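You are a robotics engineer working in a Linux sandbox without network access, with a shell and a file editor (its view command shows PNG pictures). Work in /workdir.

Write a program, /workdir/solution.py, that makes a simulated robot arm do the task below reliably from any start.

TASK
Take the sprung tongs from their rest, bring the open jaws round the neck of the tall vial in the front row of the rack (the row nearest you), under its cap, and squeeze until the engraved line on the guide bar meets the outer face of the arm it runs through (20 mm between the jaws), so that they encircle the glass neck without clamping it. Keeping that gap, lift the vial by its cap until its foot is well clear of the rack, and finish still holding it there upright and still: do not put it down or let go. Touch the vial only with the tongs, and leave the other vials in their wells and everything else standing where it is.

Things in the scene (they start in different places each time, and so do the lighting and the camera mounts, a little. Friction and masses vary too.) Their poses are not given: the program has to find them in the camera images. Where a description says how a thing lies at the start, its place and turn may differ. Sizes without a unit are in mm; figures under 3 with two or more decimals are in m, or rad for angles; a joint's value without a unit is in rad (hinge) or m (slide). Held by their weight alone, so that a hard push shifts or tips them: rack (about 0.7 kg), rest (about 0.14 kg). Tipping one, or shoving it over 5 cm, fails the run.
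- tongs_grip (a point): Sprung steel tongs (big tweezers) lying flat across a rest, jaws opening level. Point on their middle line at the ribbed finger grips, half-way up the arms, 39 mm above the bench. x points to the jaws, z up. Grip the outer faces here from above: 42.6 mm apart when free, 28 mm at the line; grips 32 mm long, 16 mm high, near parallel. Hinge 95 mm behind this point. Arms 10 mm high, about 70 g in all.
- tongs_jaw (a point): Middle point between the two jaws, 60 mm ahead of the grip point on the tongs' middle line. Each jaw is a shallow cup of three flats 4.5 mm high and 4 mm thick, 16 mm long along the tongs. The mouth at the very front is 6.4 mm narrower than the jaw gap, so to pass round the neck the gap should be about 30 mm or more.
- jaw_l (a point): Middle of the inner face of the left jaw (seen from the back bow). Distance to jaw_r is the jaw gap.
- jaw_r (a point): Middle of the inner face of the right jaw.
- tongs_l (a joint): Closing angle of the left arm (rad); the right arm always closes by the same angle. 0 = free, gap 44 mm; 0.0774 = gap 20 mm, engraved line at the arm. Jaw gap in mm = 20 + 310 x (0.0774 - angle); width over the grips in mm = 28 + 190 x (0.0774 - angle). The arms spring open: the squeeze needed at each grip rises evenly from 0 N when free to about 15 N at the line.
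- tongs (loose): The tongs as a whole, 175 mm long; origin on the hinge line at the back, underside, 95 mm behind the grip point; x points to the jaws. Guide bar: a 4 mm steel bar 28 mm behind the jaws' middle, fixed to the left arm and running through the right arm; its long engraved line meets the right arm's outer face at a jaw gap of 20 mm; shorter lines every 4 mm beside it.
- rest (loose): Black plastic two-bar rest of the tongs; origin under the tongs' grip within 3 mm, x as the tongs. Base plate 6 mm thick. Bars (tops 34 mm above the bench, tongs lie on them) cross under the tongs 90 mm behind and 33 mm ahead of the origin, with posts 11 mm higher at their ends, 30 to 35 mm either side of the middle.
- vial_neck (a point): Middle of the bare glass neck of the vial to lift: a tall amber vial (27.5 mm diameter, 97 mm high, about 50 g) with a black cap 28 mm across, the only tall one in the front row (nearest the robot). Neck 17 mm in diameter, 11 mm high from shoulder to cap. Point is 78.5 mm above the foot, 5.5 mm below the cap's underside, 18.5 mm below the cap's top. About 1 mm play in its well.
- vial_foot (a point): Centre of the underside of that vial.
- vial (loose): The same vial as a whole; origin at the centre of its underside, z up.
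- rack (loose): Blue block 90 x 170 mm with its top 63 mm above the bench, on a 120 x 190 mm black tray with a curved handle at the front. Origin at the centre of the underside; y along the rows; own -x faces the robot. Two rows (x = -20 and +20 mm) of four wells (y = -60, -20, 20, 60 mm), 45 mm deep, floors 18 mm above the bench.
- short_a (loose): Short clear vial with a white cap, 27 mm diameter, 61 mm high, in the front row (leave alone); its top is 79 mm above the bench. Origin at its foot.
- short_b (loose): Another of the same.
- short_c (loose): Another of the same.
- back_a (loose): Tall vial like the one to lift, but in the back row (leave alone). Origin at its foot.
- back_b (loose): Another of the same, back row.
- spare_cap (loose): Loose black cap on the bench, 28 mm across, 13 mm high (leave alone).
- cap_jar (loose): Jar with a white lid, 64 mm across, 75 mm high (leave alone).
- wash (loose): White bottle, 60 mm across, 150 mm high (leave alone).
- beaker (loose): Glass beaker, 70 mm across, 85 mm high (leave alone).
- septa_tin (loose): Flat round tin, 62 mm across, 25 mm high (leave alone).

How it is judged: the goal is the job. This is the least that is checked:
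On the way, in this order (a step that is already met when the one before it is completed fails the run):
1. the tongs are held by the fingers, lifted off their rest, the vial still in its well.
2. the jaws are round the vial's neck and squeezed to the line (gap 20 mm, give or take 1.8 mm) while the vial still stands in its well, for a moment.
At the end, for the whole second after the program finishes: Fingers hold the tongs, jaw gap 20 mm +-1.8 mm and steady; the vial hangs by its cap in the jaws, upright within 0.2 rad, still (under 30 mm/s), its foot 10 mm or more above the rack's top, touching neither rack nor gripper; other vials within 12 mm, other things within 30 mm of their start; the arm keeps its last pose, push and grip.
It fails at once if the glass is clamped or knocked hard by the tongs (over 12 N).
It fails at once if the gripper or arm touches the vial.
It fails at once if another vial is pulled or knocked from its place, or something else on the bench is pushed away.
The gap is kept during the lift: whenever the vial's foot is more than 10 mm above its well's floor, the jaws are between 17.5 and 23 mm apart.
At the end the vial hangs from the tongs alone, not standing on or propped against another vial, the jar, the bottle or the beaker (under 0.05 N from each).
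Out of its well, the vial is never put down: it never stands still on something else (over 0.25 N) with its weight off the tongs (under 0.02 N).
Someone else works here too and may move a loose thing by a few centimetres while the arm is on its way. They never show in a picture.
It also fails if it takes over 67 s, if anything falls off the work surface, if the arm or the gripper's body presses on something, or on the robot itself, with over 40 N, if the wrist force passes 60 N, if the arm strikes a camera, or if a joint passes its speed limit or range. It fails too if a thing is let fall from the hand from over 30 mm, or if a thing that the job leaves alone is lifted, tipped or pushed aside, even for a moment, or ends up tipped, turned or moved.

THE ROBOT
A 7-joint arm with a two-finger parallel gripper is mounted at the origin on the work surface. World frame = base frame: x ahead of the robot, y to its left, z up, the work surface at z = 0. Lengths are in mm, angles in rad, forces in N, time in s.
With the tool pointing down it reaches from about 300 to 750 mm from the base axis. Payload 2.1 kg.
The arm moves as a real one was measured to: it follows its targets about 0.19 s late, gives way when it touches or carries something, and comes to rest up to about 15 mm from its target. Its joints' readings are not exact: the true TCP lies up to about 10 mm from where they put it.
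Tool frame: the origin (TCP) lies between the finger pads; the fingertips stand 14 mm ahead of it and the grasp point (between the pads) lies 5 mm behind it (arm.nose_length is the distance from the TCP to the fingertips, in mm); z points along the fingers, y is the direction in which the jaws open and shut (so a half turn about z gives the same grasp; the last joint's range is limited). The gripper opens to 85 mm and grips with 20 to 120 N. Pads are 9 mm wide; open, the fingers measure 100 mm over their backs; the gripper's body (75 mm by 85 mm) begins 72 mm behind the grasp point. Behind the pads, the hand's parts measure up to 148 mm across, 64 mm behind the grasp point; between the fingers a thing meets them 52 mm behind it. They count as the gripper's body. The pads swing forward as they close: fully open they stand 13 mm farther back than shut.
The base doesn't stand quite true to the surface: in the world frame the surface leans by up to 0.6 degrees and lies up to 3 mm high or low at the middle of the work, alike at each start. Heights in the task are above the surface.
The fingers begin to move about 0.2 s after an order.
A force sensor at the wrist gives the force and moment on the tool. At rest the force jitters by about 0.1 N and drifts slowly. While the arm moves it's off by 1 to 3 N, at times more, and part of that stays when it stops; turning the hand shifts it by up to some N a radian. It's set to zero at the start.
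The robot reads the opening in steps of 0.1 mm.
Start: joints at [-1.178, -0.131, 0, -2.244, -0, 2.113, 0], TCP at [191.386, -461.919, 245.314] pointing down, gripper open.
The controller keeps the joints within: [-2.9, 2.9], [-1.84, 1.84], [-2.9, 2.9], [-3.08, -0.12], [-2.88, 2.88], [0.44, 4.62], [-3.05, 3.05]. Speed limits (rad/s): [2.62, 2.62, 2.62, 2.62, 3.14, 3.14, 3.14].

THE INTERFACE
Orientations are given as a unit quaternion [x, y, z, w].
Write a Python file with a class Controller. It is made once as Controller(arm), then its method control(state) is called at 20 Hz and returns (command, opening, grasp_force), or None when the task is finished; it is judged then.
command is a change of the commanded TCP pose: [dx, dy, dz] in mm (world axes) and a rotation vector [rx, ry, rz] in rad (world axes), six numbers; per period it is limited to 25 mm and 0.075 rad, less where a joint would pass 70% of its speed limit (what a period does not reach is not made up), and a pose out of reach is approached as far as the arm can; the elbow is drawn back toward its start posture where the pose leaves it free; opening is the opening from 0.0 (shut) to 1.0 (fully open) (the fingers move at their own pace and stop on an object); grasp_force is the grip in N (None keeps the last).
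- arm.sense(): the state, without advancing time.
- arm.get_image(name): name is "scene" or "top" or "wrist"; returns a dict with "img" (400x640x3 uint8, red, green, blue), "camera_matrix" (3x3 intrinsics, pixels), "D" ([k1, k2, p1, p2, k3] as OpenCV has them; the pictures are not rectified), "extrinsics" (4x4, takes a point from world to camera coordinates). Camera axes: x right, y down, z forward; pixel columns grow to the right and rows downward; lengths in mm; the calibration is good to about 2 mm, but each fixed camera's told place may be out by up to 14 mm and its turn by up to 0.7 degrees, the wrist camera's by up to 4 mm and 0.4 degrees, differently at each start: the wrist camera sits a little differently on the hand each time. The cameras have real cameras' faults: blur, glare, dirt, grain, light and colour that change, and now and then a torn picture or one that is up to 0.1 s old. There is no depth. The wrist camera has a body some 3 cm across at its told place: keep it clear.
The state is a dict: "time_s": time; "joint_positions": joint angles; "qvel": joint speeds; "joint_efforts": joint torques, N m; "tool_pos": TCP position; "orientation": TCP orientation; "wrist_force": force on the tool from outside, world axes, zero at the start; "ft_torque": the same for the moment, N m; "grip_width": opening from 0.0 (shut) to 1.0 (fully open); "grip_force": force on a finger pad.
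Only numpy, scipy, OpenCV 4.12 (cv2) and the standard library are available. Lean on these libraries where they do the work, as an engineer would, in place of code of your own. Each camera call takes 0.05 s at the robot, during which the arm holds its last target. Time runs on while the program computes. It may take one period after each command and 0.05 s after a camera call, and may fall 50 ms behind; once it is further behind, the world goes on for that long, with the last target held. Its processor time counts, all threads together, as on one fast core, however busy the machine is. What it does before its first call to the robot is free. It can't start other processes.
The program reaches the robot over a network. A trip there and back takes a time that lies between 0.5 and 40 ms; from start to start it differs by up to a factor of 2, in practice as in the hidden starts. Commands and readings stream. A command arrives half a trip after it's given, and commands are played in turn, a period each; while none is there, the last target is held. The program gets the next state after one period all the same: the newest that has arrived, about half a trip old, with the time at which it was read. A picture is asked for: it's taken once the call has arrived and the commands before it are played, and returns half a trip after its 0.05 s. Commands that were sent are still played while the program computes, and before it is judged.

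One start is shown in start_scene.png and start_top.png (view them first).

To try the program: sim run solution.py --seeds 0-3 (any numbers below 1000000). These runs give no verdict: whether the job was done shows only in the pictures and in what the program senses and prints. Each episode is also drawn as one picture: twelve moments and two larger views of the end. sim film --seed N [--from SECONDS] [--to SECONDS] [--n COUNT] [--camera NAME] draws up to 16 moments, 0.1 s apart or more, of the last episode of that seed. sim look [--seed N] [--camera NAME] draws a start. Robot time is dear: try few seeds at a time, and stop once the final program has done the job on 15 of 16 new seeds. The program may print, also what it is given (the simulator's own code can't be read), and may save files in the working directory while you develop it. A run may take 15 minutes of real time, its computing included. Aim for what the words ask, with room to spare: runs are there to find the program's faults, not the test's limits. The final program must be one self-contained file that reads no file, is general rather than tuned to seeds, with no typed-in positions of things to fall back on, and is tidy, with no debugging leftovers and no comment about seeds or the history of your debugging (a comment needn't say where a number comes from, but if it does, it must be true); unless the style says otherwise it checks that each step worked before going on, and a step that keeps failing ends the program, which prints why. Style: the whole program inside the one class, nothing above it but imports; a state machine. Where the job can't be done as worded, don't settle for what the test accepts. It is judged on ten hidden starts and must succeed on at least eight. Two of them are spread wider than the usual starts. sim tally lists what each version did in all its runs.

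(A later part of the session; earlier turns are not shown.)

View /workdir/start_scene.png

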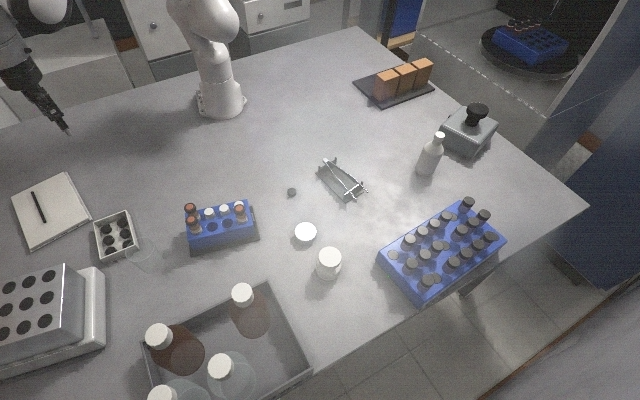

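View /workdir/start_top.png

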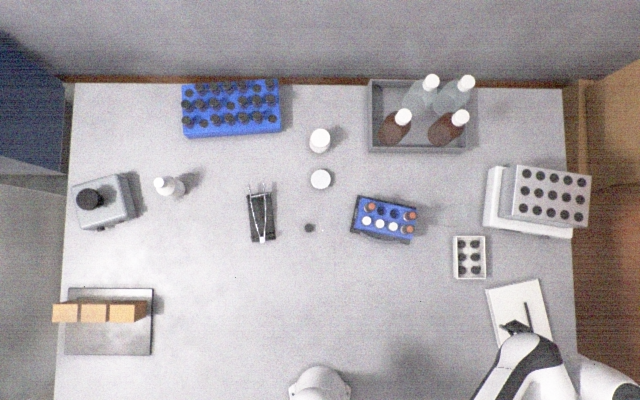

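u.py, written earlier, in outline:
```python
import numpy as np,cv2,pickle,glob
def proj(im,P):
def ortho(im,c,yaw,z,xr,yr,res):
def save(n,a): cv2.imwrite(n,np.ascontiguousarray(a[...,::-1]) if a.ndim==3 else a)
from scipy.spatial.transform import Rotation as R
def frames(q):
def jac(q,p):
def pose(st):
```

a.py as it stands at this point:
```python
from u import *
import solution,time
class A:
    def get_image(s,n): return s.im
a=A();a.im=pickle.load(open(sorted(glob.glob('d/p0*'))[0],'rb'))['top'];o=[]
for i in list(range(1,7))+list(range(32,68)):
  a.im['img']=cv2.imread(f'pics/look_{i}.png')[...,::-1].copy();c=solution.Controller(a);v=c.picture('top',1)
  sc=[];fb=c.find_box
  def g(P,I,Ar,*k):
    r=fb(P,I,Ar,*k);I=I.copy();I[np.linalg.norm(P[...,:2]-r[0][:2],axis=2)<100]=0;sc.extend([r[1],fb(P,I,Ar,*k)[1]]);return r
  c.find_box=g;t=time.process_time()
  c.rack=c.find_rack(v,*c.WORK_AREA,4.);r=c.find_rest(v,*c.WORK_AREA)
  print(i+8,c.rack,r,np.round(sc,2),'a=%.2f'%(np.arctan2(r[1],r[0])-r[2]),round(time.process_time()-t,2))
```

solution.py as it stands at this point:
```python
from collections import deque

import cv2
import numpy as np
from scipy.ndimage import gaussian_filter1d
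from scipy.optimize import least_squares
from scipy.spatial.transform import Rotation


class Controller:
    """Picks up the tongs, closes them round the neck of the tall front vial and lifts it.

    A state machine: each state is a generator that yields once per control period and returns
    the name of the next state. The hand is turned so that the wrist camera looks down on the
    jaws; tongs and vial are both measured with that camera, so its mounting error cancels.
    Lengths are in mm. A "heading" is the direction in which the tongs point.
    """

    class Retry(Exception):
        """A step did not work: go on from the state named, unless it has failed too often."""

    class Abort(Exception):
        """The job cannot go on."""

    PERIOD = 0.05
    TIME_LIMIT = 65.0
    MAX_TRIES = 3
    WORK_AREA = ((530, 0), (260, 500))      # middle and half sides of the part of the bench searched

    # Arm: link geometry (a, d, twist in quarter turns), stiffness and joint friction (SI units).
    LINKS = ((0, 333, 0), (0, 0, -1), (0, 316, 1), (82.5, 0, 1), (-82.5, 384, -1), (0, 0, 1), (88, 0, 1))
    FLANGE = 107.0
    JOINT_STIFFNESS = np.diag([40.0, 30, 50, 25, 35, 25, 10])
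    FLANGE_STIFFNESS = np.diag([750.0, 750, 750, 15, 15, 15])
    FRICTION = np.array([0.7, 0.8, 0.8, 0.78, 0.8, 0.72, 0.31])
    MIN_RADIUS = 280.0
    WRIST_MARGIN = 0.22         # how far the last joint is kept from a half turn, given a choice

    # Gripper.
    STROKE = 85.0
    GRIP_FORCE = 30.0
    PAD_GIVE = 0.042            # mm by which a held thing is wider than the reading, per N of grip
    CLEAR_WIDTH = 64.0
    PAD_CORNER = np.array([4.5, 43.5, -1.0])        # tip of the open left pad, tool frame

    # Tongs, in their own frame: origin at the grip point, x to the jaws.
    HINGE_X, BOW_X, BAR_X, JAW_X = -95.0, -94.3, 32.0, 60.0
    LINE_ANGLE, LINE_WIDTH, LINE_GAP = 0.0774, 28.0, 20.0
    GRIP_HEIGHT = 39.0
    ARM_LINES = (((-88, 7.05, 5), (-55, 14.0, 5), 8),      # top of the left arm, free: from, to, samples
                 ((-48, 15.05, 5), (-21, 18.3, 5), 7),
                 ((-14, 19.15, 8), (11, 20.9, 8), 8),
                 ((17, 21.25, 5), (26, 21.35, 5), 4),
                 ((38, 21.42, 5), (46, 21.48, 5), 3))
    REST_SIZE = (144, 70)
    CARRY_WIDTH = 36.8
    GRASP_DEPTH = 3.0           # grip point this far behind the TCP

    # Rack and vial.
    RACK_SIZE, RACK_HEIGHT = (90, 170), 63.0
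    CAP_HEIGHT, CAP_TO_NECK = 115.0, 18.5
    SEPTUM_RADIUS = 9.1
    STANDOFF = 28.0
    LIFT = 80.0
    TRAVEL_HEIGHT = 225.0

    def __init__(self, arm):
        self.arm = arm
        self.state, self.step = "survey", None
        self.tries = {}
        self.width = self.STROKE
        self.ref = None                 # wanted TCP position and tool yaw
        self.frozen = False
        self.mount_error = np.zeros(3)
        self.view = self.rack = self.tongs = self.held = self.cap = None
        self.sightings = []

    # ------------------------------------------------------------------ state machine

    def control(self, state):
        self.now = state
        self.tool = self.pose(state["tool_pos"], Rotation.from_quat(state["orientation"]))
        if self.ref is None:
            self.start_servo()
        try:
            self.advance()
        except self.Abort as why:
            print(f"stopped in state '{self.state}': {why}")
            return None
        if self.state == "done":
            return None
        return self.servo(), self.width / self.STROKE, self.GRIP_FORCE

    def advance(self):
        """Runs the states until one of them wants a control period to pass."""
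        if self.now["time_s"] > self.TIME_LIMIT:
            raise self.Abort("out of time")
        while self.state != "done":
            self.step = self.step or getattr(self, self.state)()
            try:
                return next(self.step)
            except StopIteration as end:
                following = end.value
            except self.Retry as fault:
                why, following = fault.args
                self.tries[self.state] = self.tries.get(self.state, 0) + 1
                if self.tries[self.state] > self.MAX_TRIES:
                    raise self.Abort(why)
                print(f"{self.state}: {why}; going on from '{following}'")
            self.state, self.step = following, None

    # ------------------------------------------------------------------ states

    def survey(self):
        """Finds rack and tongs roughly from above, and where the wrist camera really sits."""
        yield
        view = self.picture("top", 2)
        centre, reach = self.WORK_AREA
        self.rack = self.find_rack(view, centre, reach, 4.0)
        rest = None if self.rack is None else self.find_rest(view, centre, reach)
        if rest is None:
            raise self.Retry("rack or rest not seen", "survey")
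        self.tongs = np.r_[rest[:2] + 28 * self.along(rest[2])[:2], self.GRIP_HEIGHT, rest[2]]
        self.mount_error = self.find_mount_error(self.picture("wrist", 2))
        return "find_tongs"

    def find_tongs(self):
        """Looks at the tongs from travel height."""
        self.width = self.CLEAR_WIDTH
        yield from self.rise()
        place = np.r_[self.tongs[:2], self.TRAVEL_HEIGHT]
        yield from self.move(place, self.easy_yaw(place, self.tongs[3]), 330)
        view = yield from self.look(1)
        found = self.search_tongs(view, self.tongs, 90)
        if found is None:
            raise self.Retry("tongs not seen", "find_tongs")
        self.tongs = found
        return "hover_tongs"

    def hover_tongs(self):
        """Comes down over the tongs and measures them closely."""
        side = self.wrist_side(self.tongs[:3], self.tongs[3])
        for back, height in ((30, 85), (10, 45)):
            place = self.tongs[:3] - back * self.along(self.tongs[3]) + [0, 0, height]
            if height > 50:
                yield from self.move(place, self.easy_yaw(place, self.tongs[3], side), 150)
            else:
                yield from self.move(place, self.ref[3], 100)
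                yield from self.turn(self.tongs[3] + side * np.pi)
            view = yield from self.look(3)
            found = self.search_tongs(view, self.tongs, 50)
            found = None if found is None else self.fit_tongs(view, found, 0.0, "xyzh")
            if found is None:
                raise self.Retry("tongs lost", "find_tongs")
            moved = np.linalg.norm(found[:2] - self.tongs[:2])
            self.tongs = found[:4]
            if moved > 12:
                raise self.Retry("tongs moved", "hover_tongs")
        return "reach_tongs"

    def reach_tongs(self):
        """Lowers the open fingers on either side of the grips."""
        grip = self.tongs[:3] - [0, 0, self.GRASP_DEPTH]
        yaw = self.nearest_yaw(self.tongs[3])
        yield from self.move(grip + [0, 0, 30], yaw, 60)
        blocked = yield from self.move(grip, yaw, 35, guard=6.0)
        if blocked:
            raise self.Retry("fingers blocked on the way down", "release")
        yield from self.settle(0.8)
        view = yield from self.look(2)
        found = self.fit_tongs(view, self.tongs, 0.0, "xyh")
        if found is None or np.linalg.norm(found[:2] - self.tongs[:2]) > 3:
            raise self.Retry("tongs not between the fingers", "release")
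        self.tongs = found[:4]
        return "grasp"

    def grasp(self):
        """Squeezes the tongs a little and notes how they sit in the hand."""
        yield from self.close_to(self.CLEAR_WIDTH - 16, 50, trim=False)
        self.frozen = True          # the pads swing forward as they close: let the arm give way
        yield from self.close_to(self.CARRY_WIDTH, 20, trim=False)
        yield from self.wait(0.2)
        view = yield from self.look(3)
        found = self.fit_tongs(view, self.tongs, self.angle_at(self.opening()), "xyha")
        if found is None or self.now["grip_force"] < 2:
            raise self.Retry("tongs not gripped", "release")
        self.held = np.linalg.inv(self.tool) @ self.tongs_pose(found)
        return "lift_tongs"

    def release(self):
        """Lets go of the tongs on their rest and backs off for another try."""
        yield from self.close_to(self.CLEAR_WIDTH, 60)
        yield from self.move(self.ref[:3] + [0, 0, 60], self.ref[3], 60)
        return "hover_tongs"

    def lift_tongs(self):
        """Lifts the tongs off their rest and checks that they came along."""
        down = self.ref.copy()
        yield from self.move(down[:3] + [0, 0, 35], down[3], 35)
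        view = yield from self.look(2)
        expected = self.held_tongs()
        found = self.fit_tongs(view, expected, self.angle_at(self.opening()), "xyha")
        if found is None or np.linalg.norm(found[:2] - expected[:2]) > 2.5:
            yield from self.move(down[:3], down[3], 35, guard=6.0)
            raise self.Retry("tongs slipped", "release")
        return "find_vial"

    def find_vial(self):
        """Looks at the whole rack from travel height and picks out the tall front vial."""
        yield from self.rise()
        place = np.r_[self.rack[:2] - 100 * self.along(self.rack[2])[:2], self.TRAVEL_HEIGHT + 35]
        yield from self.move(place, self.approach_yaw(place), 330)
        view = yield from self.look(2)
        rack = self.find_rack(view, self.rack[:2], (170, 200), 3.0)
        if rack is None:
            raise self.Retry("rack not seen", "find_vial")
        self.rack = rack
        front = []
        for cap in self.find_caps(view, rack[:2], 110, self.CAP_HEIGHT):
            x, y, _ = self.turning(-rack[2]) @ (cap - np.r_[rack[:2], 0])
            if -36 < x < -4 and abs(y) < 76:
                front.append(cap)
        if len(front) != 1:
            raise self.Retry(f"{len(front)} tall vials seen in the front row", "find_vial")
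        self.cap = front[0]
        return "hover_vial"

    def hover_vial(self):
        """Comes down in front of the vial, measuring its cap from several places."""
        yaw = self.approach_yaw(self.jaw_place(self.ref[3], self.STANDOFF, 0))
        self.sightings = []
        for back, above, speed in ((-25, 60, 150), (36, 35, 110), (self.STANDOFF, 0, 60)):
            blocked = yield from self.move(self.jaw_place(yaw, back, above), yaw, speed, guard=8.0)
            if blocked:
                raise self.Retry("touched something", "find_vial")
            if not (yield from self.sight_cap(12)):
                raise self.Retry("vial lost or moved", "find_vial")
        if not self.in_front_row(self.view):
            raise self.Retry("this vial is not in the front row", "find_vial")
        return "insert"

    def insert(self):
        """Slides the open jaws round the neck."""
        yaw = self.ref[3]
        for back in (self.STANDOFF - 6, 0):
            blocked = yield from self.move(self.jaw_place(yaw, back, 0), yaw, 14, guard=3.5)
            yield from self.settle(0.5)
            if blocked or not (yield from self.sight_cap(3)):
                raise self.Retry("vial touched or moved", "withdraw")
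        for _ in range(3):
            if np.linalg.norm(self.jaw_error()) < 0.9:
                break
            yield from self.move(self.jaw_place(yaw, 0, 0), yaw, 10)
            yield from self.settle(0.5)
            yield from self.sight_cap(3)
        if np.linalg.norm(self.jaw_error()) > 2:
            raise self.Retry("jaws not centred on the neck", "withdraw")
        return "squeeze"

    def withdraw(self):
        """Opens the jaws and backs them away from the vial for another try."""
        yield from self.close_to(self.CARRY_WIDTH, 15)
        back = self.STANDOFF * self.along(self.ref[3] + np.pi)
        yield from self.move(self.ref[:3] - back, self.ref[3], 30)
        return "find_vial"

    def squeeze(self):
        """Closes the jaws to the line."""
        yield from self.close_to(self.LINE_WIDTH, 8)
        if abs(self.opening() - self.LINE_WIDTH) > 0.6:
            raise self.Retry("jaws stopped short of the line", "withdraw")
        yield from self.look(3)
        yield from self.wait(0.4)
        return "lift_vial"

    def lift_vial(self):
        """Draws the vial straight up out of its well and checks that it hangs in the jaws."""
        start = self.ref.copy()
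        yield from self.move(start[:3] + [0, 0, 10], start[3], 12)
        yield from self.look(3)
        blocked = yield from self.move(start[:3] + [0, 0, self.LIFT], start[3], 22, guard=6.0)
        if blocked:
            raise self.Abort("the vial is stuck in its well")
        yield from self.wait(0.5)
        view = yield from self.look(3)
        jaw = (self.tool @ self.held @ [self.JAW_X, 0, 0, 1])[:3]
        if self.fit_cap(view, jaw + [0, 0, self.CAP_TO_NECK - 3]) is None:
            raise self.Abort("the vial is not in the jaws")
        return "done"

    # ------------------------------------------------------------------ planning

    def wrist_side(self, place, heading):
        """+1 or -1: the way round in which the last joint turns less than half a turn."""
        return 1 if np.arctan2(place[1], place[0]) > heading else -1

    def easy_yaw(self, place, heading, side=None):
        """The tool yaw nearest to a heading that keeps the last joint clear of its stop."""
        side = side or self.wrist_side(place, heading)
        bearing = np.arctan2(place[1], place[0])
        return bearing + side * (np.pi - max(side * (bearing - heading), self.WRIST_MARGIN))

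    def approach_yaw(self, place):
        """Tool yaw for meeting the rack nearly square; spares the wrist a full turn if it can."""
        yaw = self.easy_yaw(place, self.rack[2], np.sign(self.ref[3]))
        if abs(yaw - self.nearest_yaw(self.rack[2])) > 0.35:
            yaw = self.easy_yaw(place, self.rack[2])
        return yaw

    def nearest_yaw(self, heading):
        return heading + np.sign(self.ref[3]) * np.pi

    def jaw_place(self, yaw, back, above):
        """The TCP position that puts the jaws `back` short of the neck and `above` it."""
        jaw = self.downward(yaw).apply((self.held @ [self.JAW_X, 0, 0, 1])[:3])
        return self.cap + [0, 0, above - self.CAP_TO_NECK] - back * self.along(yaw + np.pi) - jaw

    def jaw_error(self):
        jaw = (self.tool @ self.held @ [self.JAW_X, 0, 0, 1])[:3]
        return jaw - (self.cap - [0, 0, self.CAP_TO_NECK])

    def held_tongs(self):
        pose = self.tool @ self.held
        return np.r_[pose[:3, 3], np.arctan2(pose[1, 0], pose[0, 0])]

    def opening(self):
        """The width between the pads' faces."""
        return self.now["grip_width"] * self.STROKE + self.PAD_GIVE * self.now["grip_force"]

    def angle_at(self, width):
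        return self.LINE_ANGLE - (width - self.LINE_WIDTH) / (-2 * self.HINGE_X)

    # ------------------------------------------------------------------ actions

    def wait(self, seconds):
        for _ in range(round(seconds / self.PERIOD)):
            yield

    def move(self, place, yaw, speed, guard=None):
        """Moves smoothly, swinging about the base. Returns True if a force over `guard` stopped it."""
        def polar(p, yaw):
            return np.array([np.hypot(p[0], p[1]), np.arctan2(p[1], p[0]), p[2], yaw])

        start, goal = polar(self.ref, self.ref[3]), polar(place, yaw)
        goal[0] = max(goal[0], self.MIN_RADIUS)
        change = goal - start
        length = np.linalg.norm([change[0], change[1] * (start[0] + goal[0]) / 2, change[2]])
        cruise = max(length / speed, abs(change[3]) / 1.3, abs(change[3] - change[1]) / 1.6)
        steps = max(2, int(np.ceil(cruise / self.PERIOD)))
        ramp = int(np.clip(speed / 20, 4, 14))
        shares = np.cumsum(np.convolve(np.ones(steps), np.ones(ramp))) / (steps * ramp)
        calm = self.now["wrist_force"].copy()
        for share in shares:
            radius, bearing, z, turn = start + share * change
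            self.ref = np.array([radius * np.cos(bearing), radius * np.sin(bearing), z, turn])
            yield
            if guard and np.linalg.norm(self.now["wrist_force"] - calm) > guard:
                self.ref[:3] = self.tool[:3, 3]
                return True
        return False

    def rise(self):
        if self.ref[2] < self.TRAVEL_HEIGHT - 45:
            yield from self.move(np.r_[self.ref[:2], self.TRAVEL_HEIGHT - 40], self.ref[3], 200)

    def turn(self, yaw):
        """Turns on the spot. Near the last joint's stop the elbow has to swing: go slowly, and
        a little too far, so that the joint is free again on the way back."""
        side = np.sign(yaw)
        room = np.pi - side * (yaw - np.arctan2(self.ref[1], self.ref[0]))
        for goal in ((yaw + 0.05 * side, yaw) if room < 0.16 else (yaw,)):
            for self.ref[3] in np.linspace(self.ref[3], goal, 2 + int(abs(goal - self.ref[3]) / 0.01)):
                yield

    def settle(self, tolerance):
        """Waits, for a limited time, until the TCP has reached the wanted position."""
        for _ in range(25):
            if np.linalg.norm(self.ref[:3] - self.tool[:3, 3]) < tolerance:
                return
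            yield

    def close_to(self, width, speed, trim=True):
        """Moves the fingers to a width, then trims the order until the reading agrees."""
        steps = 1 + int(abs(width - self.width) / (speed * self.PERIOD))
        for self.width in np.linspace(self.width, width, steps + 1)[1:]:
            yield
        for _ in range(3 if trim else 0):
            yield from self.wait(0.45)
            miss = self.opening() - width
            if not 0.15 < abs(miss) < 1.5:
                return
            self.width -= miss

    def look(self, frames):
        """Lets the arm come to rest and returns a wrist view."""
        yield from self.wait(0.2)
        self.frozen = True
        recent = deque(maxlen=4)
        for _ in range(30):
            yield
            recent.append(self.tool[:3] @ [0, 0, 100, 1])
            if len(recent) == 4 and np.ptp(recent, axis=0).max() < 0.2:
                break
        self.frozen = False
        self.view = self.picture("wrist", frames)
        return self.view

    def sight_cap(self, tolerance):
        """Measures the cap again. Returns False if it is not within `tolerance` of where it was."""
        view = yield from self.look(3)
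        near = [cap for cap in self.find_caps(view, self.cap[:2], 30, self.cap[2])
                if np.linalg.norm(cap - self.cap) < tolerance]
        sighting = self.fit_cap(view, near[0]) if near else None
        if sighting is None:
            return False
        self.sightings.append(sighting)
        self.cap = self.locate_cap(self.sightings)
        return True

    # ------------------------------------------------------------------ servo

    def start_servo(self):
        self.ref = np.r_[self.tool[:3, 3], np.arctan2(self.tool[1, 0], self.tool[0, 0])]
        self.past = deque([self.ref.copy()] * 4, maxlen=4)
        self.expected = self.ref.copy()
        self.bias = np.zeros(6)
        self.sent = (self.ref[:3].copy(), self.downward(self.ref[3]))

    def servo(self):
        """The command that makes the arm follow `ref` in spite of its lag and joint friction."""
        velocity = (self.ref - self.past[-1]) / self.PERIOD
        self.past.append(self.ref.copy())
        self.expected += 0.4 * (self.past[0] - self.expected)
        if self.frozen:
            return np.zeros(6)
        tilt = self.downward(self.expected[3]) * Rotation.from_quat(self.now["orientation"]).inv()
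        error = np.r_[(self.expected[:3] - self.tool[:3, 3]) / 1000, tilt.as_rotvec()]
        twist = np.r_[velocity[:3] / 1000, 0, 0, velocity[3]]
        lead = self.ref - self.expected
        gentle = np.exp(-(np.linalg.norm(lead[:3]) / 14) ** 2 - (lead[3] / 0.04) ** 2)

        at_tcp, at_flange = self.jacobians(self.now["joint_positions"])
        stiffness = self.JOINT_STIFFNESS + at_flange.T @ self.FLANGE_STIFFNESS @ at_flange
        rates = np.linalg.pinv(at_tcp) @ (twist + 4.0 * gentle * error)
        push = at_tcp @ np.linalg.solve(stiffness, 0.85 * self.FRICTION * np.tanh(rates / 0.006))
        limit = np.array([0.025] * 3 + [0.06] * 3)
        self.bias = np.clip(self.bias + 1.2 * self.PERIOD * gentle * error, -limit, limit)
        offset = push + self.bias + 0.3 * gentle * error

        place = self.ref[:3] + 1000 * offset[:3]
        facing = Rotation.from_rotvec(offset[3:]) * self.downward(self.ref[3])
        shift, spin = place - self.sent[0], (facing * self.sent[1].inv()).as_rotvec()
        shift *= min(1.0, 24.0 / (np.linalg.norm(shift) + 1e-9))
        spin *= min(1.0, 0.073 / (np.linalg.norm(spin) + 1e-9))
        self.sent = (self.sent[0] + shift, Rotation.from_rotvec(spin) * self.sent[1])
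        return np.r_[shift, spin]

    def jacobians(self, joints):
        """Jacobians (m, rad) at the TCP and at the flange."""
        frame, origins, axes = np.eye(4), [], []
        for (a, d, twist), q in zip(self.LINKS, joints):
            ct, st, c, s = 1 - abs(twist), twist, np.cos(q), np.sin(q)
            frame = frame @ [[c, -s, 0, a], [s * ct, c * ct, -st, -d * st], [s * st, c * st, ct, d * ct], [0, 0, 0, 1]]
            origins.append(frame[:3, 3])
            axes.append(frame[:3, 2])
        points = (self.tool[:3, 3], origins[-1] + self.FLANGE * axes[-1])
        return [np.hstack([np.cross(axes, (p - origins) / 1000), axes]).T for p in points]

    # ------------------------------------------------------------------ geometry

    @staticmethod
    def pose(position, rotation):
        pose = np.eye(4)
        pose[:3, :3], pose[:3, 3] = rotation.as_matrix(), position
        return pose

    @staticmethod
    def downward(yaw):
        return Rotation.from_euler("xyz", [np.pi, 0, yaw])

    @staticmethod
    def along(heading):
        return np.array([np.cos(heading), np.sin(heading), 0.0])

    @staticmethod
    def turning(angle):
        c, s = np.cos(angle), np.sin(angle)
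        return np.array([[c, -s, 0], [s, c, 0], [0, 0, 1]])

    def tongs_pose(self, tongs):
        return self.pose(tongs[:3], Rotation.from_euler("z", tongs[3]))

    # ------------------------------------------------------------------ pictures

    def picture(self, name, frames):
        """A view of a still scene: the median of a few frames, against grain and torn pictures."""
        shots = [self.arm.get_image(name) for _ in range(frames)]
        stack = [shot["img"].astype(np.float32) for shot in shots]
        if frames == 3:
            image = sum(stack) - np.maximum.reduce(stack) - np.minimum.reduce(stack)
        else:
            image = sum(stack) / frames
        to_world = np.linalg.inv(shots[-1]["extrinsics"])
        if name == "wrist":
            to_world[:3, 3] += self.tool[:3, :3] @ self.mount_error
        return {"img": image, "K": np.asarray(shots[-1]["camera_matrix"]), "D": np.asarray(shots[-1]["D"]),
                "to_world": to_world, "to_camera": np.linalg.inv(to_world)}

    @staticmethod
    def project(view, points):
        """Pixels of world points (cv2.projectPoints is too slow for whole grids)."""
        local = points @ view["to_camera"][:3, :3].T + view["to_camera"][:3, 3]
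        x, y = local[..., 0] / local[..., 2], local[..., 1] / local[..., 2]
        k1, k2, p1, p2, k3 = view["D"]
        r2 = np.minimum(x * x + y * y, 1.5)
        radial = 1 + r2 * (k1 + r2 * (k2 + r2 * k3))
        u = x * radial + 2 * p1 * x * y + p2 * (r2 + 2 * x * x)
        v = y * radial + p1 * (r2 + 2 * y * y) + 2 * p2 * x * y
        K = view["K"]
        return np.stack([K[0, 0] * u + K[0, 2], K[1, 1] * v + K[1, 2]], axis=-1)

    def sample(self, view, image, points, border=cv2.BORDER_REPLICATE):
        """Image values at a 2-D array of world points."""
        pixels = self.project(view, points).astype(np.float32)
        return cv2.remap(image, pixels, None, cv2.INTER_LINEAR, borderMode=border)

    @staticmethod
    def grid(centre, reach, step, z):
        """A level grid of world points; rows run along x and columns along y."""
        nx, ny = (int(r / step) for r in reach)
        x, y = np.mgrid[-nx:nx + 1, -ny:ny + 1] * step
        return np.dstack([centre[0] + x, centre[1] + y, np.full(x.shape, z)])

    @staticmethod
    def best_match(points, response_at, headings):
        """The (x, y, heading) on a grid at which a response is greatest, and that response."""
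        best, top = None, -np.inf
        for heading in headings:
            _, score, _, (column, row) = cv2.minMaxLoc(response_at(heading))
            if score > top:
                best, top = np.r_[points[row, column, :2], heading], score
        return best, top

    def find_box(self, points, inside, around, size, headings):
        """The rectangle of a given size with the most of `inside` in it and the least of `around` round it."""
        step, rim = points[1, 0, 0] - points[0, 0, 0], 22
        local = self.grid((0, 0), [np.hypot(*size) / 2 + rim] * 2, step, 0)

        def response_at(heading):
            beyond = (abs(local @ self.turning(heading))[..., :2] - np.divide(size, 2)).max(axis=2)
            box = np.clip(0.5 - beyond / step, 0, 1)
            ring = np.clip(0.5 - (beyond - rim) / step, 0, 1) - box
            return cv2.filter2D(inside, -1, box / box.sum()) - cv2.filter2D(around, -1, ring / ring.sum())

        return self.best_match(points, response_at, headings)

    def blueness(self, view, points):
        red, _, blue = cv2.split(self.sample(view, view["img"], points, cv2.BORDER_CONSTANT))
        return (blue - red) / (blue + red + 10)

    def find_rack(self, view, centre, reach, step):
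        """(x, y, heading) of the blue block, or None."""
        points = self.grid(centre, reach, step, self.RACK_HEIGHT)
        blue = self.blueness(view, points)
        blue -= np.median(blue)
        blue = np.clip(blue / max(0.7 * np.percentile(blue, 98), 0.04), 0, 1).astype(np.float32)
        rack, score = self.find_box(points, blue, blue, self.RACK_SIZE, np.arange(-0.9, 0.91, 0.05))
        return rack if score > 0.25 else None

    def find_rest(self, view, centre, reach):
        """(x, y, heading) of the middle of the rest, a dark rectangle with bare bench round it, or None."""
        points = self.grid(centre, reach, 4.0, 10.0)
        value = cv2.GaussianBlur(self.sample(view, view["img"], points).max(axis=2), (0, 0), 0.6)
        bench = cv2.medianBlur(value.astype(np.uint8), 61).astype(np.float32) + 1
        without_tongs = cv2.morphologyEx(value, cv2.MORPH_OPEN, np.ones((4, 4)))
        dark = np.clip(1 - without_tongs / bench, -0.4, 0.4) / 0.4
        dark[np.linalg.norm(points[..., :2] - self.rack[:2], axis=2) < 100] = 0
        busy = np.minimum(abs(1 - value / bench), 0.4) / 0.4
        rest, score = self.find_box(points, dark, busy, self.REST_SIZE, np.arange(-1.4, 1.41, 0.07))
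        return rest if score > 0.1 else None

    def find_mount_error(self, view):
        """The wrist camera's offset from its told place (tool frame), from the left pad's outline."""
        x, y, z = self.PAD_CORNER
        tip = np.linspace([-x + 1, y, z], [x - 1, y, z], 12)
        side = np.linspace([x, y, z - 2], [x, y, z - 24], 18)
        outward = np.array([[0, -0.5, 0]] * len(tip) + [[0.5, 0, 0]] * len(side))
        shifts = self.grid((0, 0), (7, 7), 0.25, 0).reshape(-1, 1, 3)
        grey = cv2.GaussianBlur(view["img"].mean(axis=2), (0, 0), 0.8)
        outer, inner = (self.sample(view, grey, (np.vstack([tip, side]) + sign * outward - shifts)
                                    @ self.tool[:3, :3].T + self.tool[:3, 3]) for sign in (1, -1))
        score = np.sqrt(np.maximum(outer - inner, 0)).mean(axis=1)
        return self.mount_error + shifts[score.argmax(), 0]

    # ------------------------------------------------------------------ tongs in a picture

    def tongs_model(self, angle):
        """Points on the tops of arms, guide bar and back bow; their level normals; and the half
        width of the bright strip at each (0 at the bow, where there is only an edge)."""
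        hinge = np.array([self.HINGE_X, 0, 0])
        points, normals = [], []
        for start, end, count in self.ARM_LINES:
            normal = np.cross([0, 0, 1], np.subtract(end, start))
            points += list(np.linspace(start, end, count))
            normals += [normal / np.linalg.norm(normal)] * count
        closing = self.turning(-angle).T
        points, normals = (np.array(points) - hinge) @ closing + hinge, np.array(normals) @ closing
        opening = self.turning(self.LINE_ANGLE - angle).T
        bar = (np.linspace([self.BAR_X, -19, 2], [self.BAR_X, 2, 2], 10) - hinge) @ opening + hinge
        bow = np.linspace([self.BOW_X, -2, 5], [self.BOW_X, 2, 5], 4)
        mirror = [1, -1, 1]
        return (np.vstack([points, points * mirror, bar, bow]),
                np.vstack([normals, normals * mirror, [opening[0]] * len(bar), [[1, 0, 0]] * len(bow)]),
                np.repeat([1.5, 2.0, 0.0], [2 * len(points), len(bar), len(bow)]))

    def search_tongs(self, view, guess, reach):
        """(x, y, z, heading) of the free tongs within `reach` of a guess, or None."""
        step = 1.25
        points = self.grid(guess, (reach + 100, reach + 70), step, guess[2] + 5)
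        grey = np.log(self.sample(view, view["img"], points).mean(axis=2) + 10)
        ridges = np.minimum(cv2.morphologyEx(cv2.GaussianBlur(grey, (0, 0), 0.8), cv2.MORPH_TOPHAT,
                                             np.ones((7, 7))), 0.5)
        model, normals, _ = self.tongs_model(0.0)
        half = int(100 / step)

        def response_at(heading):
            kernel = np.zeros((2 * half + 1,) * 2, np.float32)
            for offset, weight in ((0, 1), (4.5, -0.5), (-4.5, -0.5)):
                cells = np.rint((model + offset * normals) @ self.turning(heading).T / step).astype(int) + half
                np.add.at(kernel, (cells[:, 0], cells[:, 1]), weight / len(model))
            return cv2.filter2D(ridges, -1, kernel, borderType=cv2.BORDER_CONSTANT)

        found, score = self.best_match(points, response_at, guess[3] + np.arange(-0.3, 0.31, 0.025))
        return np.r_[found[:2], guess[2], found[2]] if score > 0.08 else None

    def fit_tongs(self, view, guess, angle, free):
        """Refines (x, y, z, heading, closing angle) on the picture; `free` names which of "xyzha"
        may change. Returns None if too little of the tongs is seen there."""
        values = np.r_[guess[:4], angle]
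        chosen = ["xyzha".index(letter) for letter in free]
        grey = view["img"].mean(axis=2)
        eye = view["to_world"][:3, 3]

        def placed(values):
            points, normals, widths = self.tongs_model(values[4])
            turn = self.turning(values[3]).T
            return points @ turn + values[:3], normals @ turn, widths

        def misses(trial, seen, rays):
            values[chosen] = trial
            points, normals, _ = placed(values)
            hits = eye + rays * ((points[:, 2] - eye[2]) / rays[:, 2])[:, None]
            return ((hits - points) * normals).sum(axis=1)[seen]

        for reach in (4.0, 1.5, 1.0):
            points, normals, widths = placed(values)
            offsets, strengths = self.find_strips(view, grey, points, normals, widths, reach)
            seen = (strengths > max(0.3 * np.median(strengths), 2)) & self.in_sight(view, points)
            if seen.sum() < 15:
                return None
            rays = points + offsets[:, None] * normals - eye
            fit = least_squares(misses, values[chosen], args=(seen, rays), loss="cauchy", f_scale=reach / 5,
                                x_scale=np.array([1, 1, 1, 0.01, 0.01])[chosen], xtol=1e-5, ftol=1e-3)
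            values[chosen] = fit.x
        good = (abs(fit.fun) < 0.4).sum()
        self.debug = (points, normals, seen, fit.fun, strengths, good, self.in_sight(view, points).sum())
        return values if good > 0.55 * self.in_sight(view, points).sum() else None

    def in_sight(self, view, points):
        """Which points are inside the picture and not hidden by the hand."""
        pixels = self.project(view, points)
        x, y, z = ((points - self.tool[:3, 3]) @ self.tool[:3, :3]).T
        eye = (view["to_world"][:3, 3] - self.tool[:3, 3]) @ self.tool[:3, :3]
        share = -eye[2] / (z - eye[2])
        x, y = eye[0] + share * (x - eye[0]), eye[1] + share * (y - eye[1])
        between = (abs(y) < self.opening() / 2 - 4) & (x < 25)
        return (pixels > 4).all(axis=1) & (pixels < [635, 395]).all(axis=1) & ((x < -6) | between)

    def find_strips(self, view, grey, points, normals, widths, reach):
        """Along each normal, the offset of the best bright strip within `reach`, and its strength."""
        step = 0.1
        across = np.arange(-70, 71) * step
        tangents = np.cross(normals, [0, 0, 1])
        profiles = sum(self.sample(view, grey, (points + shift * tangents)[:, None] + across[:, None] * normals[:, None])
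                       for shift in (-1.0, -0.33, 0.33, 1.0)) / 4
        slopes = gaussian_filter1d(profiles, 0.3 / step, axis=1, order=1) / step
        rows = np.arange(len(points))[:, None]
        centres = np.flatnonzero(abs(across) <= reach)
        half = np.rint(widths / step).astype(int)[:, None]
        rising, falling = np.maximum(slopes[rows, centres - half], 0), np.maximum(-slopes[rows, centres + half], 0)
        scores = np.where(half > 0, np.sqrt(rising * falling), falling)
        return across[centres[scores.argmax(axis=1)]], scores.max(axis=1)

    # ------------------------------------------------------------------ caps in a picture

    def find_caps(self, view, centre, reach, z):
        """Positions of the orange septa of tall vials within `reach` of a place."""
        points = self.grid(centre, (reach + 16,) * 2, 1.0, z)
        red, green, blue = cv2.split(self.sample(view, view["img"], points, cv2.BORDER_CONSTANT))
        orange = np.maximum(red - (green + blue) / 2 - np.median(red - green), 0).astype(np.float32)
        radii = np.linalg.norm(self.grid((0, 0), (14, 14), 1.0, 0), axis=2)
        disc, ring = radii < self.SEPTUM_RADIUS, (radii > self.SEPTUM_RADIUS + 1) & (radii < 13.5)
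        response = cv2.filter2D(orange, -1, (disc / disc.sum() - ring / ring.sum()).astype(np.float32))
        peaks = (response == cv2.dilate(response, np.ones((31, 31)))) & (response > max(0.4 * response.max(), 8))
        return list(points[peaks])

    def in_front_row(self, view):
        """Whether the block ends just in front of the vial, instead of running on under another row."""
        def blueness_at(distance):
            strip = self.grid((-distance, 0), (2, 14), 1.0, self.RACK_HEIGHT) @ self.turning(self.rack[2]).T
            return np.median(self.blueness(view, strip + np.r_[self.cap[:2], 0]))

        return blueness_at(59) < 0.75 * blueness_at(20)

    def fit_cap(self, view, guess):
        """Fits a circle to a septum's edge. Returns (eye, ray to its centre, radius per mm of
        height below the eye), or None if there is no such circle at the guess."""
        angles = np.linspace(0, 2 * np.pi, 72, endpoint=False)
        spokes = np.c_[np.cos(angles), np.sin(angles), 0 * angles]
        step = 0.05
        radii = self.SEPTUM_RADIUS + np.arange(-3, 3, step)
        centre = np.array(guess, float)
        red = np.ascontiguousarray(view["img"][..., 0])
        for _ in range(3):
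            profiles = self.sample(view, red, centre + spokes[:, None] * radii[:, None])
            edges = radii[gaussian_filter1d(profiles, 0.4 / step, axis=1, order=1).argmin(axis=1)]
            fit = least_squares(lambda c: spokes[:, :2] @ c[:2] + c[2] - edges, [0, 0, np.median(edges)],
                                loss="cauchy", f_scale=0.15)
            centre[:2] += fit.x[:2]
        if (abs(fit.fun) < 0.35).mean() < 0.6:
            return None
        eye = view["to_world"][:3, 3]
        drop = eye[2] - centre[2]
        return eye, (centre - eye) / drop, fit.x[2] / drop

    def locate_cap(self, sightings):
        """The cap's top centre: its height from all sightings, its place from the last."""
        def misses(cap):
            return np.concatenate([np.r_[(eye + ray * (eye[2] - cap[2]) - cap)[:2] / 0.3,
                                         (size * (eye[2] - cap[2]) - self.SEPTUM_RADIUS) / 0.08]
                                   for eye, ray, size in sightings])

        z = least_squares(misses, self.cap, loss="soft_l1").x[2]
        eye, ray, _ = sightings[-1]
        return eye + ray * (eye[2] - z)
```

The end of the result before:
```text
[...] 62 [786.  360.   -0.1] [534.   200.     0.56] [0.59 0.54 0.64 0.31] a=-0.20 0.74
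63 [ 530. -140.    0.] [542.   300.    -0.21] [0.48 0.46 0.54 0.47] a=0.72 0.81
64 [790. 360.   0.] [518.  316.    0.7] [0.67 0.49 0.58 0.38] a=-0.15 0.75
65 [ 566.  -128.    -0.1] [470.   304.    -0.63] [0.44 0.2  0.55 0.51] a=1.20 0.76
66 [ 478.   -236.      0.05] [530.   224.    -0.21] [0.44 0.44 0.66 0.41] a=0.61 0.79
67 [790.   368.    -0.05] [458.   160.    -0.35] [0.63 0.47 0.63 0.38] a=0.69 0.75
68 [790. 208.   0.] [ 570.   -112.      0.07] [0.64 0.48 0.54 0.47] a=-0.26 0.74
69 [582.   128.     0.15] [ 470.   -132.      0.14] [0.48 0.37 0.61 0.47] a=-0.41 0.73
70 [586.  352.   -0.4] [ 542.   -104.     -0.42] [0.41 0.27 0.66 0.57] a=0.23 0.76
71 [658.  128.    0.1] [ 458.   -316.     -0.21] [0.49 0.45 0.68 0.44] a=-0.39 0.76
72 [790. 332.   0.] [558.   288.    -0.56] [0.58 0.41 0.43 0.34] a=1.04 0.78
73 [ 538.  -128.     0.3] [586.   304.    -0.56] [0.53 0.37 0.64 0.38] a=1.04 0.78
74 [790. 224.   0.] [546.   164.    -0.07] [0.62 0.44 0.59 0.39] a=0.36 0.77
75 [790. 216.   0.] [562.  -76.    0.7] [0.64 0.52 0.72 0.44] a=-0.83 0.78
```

```bash
cd /workdir; cat > ed.py <<'E'
s=open('solution.py').read()
def rep(a,b):
    global s
    assert s.count(a)==1,(s.count(a),a); s=s.replace(a,b)
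def between(a,b,new):
    global s
    i=s.index(a);j=s.index(b,i);s=s[:i]+new+s[j:]
def done(): open('solution.py','w').write(s)
E
python3 - <<'E'
from ed import *
between('    def find_box','    def blueness','')
between('    def find_rack','    def find_mount_error','''    def find_rack(self, view, centre, reach, step):
        """(x, y, heading) of the blue patch that has the block's size, or None."""
        points = self.grid(centre, reach, step, self.RACK_HEIGHT)
        blue = cv2.GaussianBlur(self.blueness(view, points), (0, 0), 0.8)
        blue -= np.median(blue)
        best, least = None, 40.0
        for share in (0.15, 0.25, 0.35, 0.5, 0.65):
            mask = (blue > share * np.percentile(blue, 99)).astype(np.uint8)
            mask = cv2.morphologyEx(mask, cv2.MORPH_CLOSE, np.ones((int(14 / step),) * 2))
            for outline in cv2.findContours(mask, cv2.RETR_EXTERNAL, cv2.CHAIN_APPROX_SIMPLE)[0]:
                corners = cv2.boxPoints(cv2.minAreaRect(points[outline[:, 0, 1], outline[:, 0, 0], :2].astype(np.float32)))
                sides = sorted((corners[1] - corners[0], corners[2] - corners[1]), key=np.linalg.norm)
                misfit = np.linalg.norm(np.linalg.norm(sides, axis=1) + step - self.RACK_SIZE)
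                if misfit < least:
                    short = sides[0] if sides[0][0] > 0 else -sides[0]
                    best, least = np.r_[corners.mean(axis=0), np.arctan2(short[1], short[0])], misfit
        self.debug = least
        return best

    def find_rest(self, view, centre, reach):
        """(x, y, heading) of the middle of the rest, a dark rectangle with bare bench round it, or None."""
        step, rim, margin = 4.0, 22.0, 26
        points = self.grid(centre, reach, step, 10.0)
        value = cv2.GaussianBlur(self.sample(view, view["img"], points).max(axis=2), (0, 0), 0.6)
        bench = cv2.medianBlur(value.astype(np.uint8), 61).astype(np.float32) + 1
        without_tongs = cv2.morphologyEx(value, cv2.MORPH_OPEN, np.ones((3, 3)))
        dark = np.clip(1 - without_tongs / bench, -0.4, 0.4) / 0.4
        dark[np.linalg.norm(points[..., :2] - self.rack[:2], axis=2) < 100] = 0
        busy = np.minimum(abs(1 - value / bench), 0.4) / 0.4
        local = self.grid((0, 0), (margin * step,) * 2, step, 0)
        inner = (slice(margin, -margin),) * 2

        def response_at(heading):
            beyond = (abs(local @ self.turning(heading))[..., :2] - np.divide(self.REST_SIZE, 2)).max(axis=2)
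            box = np.clip(0.5 - beyond / step, 0, 1)
            ring = np.clip(0.5 - (beyond - rim) / step, 0, 1) - box
            return (cv2.filter2D(dark, -1, box / box.sum()) - cv2.filter2D(busy, -1, ring / ring.sum()))[inner]

        rest, score = self.best_match(points[inner], response_at, np.arange(-1.4, 1.41, 0.07))
        return rest if score > 0.1 else None

''')
rep("((530, 0), (260, 500)) ","((540, 0), (300, 520)) ")
done()
E
cat > a.py <<'E'
from u import *
import solution,time
class A:
    def get_image(s,n): return s.im
a=A();a.im=pickle.load(open(sorted(glob.glob('d/p0*'))[0],'rb'))['top'];o=[]
for i in list(range(1,7))+list(range(32,68)):
  a.im['img']=cv2.imread(f'pics/look_{i}.png')[...,::-1].copy();c=solution.Controller(a);v=c.picture('top',1)
  sc=[];fb=c.best_match
  def g(P,f,h):
    r=fb(P,f,h);m=np.linalg.norm(P[...,:2]-r[0][:2],axis=2)>100;r2=fb(P,lambda x:f(x)*m,h);sc.extend([r[1],r2[1],*r2[0][:2]]);return r
  c.best_match=g;t=time.process_time()
  c.rack=c.find_rack(v,*c.WORK_AREA,4.);r=c.find_rest(v,*c.WORK_AREA)
  print(i+8,c.rack,round(c.debug),r,np.round(sc,2),'a=%.2f'%(np.arctan2(r[1],r[0])-r[2]),round(time.process_time()-t,2))
L,V=pickle.load(open(sorted(glob.glob('d/r_*'))[-1],'rb'));w=V[8]['view'];w['img']=w['img'].astype(np.float32)
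print(c.find_rack(w,V[8]['rack'][:2],(170,200),2.),c.debug)
E
python3 a.py
```

```text
9 [ 410.528 -115.849    0.278] 7 [460.   256.     0.21] [  0.65   0.34 560.   416.  ] a=0.30 0.51
10 [562.118 317.529  -0.295] 9 [ 496.   -152.     -0.35] [   0.62    0.37  736.   -204.  ] a=0.05 0.5
11 [ 478. -210.    0.] 8 [508.   192.    -0.35] [  0.61   0.48 524.   416.  ] a=0.71 0.5
12 [591.019 109.465  -0.286] 12 [ 420.   -228.     -0.14] [   0.69    0.29  732.   -396.  ] a=-0.36 0.5
13 [ 533.624 -221.817   -0.133] 12 [604.   176.    -0.42] [  0.63   0.37 592.   416.  ] a=0.70 0.49
14 [578.746 308.379  -0.096] 14 [ 552.   -236.     -0.28] [   0.68    0.25  736.   -384.  ] a=-0.12 0.49
40 [560.772 -94.606  -0.261] 9 [564.   180.    -0.07] [  0.65   0.42 544.   412.  ] a=0.38 0.5
41 [590.65  192.759   0.177] 14 [ 524.   -264.      0.07] [   0.69    0.38  732.   -192.  ] a=-0.54 0.5
42 [691.382 167.957   0.069] 14 [ 496.   -184.     -0.21] [   0.67    0.4   736.   -392.  ] a=-0.15 0.5
43 [584.532 234.543   0.153] 13 [ 532.   -196.      0.07] [  0.6    0.17 504.   -12.  ] a=-0.42 0.5
44 [561.235 137.941   0.295] 13 [ 468.   -180.     -0.07] [   0.61    0.37  736.   -196.  ] a=-0.30 0.5
45 [562.108 219.351   0.165] 11 [ 480.   -156.     -0.07] [   0.6     0.19  736.   -212.  ] a=-0.24 0.5
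46 [647.421 281.055   0.038] 14 [ 508.   -236.      0.56] [   0.67    0.23  736.   -400.  ] a=-0.99 0.49
47 [667.662 261.713  -0.223] 18 [ 564.   -204.      0.21] [  0.62   0.45 504.   404.  ] a=-0.56 0.5
48 [574.455 292.538   0.083] 12 [ 520.   -244.      0.07] [  0.62   0.32 516.   416.  ] a=-0.51 0.52
49 [488.552 139.379   0.083] 10 [ 464.   -264.      0.77] [   0.66    0.44  724.   -212.  ] a=-1.29 0.53
50 [582.235 283.059   0.245] 13 [ 492.   -176.      0.42] [  0.61   0.2  728.    80.  ] a=-0.76 0.5
51 [ 518.891 -225.07    -0.215] 4 [536.   276.     0.35] [  0.59   0.38 640.   372.  ] a=0.13 0.51
52 [508.465 -39.966  -0.308] 8 [560.   244.    -0.91] [   0.59    0.31  736.   -372.  ] a=1.32 0.51
53 [471.295 -64.194   0.269] 6 [488.   216.    -0.21] [  0.59   0.23 420.    48.  ] a=0.63 0.51
54 [ 571.451 -255.77     0.067] 9 [588.   152.    -0.49] [  0.67   0.27 680.   112.  ] a=0.74 0.52
55 [528.379 -75.227  -0.19 ] 8 [596.   244.     0.07] [  0.63   0.33 660.   372.  ] a=0.32 0.53
56 [535.418 121.213   0.149] 8 [ 436.   -264.     -0.28] [  0.67   0.32 600.   416.  ] a=-0.26 0.53
57 [644.752 239.525  -0.1  ] 14 [ 440.   -168.      0.49] [  0.58   0.4  592.   404.  ] a=-0.85 0.53
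58 [ 454.539 -133.308   -0.197] 4 [460.   200.    -0.21] [   0.71    0.36  724.   -412.  ] a=0.62 0.53
59 [ 385.505 -110.951   -0.1  ] 12 [556.  232.    0.7] [   0.67    0.36  712.   -192.  ] a=-0.30 0.52
60 [ 532.528 -145.849    0.278] 7 [524.    84.     0.56] [   0.69    0.2   736.   -396.  ] a=-0.40 0.51
61 [415.248 -80.475   0.1  ] 11 [432.   220.     0.63] [   0.66    0.34  696.   -208.  ] a=-0.16 0.49
62 [511.966 -90.895  -0.149] 6 [532.   196.     0.49] [   0.64    0.32  728.   -180.  ] a=-0.14 0.49
63 [ 528. -144.    0.] 14 [540.   300.    -0.28] [  0.53   0.48 424.   392.  ] a=0.79 0.49
64 [ 498.891 -155.089   -0.1  ] 10 [512.  312.    0.7] [  0.58   0.24 672.   416.  ] a=-0.15 0.49
65 [ 569.    -131.      -0.197] 16 [468.   300.    -0.56] [   0.57    0.33  736.   -400.  ] a=1.13 0.49
66 [ 477.86  -245.054    0.048] 12 [528.   220.    -0.21] [  0.67   0.27 596.   416.  ] a=0.60 0.5
67 [ 571.399 -112.01    -0.149] 12 [456.   156.    -0.35] [   0.64    0.35  732.   -400.  ] a=0.68 0.53
68 [621.986 236.166   0.083] 13 [ 568.   -112.      0.07] [   0.53    0.25  736.   -416.  ] a=-0.26 0.52
69 [584.983 127.645   0.117] 12 [ 468.   -132.      0.07] [   0.61    0.32  736.   -240.  ] a=-0.34 0.53
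70 [590.554 359.969   0.266] 17 [ 540.   -108.     -0.42] [  0.64   0.14 512.    -8.  ] a=0.22 0.53
71 [663.496 129.566   0.067] 13 [ 456.   -320.     -0.21] [   0.65    0.27  736.   -228.  ] a=-0.40 0.54
72 [802. 192.   0.] 17 [556.   288.    -0.56] [   0.42    0.37  736.   -204.  ] a=1.04 0.52
73 [ 538.139 -129.247    0.236] 12 [584.   300.    -0.56] [   0.64    0.33  736.   -412.  ] a=1.03 0.52
74 [519.214 -74.565   0.083] 15 [544.   164.    -0.07] [   0.56    0.39  712.   -212.  ] a=0.36 0.53
75 [633.488 198.61    0.111] 10 [560.  -80.    0.7] [   0.71    0.39  736.   -408.  ] a=-0.84 0.52
[ 416.43  -146.547    0.271] 5.541002390636323
```

```bash
cd /workdir; python3 - <<'E'
from ed import *
rep('''        dark[np.linalg.norm(points''','''        steel = np.minimum((value - without_tongs) / bench, 0.2) / 0.2
        dark += np.maximum(dark, 0) * (2 * steel - 0.3)         # a shadow has no bright lines in it
        dark[np.linalg.norm(points''')
rep('''                corners = cv2.boxPoints(cv2.minAreaRect(points[outline[:, 0, 1], outline[:, 0, 0], :2].astype(np.float32)))
''','''                columns, rows = outline[:, 0].T
                if rows.max() == len(points) - 1:       # cut off by the far edge: may be any size
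                    continue
                corners = cv2.boxPoints(cv2.minAreaRect(points[rows, columns, :2].astype(np.float32)))
''')
done()
E
python3 a.py
```

```text
9 [ 410.528 -115.849    0.278] 7 [460.   260.     0.28] [  0.61   0.21 560.   416.  ] a=0.23 0.55
10 [562.118 317.529  -0.295] 9 [ 496.   -152.     -0.35] [   0.69    0.25  736.   -200.  ] a=0.05 0.57
11 [ 478. -210.    0.] 8 [508.   192.    -0.35] [  0.62   0.31 520.   416.  ] a=0.71 0.67
12 [591.019 109.465  -0.286] 12 [ 416.   -228.     -0.14] [   0.57    0.17  736.   -176.  ] a=-0.36 0.54
13 [ 533.624 -221.817   -0.133] 12 [612.   172.    -0.42] [  0.53   0.24 592.   416.  ] a=0.69 0.53
14 [578.746 308.379  -0.096] 14 [ 552.   -236.     -0.28] [   0.64    0.15  736.   -384.  ] a=-0.12 0.53
40 [560.772 -94.606  -0.261] 9 [564.   180.    -0.07] [  0.57   0.27 544.   408.  ] a=0.38 0.54
41 [590.65  192.759   0.177] 14 [ 524.   -268.      0.07] [   0.53    0.21  732.   -192.  ] a=-0.54 0.52
42 [691.382 167.957   0.069] 14 [ 496.   -184.     -0.21] [   0.49    0.2   372.   -368.  ] a=-0.15 0.52
43 [584.532 234.543   0.153] 13 [ 532. -196.    0.] [  0.55   0.1  504.   -12.  ] a=-0.35 0.52
44 [561.235 137.941   0.295] 13 [ 472.   -180.     -0.07] [   0.67    0.23  736.   -192.  ] a=-0.29 0.54
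45 [562.108 219.351   0.165] 11 [ 484.   -156.     -0.07] [   0.55    0.12  584.   -172.  ] a=-0.24 0.52
46 [647.421 281.055   0.038] 14 [ 508.   -236.      0.56] [   0.75    0.12  736.   -412.  ] a=-0.99 0.52
47 [667.662 261.713  -0.223] 18 [ 568.   -204.      0.21] [  0.64   0.29 500.   400.  ] a=-0.55 0.53
48 [574.455 292.538   0.083] 12 [ 520.   -248.      0.07] [   0.64    0.17  736.   -400.  ] a=-0.52 0.53
49 [488.552 139.379   0.083] 10 [ 464.   -264.      0.77] [   0.71    0.27  724.   -208.  ] a=-1.29 0.54
50 [582.235 283.059   0.245] 13 [ 488.   -180.      0.35] [   0.63    0.16  576.   -132.  ] a=-0.70 0.57
51 [ 518.891 -225.07    -0.215] 4 [540.   280.     0.35] [  0.56   0.23 640.   372.  ] a=0.13 0.53
52 [508.465 -39.966  -0.308] 8 [560.   244.    -0.84] [   0.7     0.16  736.   -144.  ] a=1.25 0.53
53 [471.295 -64.194   0.269] 6 [500.   212.    -0.21] [  0.65   0.12 600.   200.  ] a=0.61 0.53
54 [ 571.451 -255.77     0.067] 9 [592.   152.    -0.49] [  0.68   0.23 684.   112.  ] a=0.74 0.53
55 [528.379 -75.227  -0.19 ] 8 [600.   244.     0.07] [  0.54   0.18 664.   372.  ] a=0.32 0.54
56 [535.418 121.213   0.149] 8 [ 436.   -264.     -0.28] [  0.67   0.21 600.   416.  ] a=-0.26 0.56
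57 [644.752 239.525  -0.1  ] 14 [ 440.   -168.      0.49] [  0.66   0.24 592.   404.  ] a=-0.85 0.61
58 [ 454.539 -133.308   -0.197] 4 [456.   204.    -0.21] [   0.64    0.2   724.   -224.  ] a=0.63 0.77
59 [ 385.505 -110.951   -0.1  ] 12 [560.  232.    0.7] [   0.54    0.21  712.   -188.  ] a=-0.31 0.78
60 [ 532.528 -145.849    0.278] 7 [524.    84.     0.56] [  0.66   0.15 604.   148.  ] a=-0.40 0.78
61 [415.248 -80.475   0.1  ] 11 [436.   224.     0.63] [   0.73    0.18  700.   -196.  ] a=-0.16 0.71
62 [511.966 -90.895  -0.149] 6 [528.   196.     0.56] [  0.74   0.19 620.   236.  ] a=-0.20 0.72
63 [ 528. -144.    0.] 14 [540.   300.    -0.28] [  0.49   0.29 424.   392.  ] a=0.79 0.7
64 [ 498.891 -155.089   -0.1  ] 10 [516.  316.    0.7] [  0.56   0.11 672.   416.  ] a=-0.15 0.52
65 [ 569.    -131.      -0.197] 16 [468.   300.    -0.49] [   0.64    0.21  736.   -400.  ] a=1.06 0.51
66 [ 477.86  -245.054    0.048] 12 [528.   220.    -0.21] [  0.62   0.17 628.   204.  ] a=0.60 0.51
67 [ 571.399 -112.01    -0.149] 12 [452.   156.    -0.35] [   0.68    0.21  732.   -400.  ] a=0.68 0.52
68 [621.986 236.166   0.083] 13 [ 568.   -112.      0.07] [   0.45    0.13  736.   -416.  ] a=-0.26 0.53
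69 [584.983 127.645   0.117] 12 [ 468.   -132.      0.07] [   0.69    0.2   736.   -392.  ] a=-0.34 0.53
70 [590.554 359.969   0.266] 17 [ 548.   -112.     -0.49] [  0.64   0.07 520.    56.  ] a=0.29 0.53
71 [663.496 129.566   0.067] 13 [ 456.   -320.     -0.21] [   0.7     0.16  736.   -228.  ] a=-0.40 0.53
72 [ 501.17  -182.906   -0.278] 20 [560.   288.    -0.63] [   0.3     0.18  736.   -204.  ] a=1.11 0.56
73 [ 538.139 -129.247    0.236] 12 [584.   300.    -0.56] [   0.67    0.25  384.   -412.  ] a=1.03 0.55
74 [519.214 -74.565   0.083] 15 [544.   164.    -0.07] [   0.52    0.24  712.   -212.  ] a=0.36 0.62
75 [633.488 198.61    0.111] 10 [560.  -80.    0.7] [   0.69    0.17  736.   -412.  ] a=-0.84 0.55
[ 416.43  -146.547    0.271] 5.541002390636323
```

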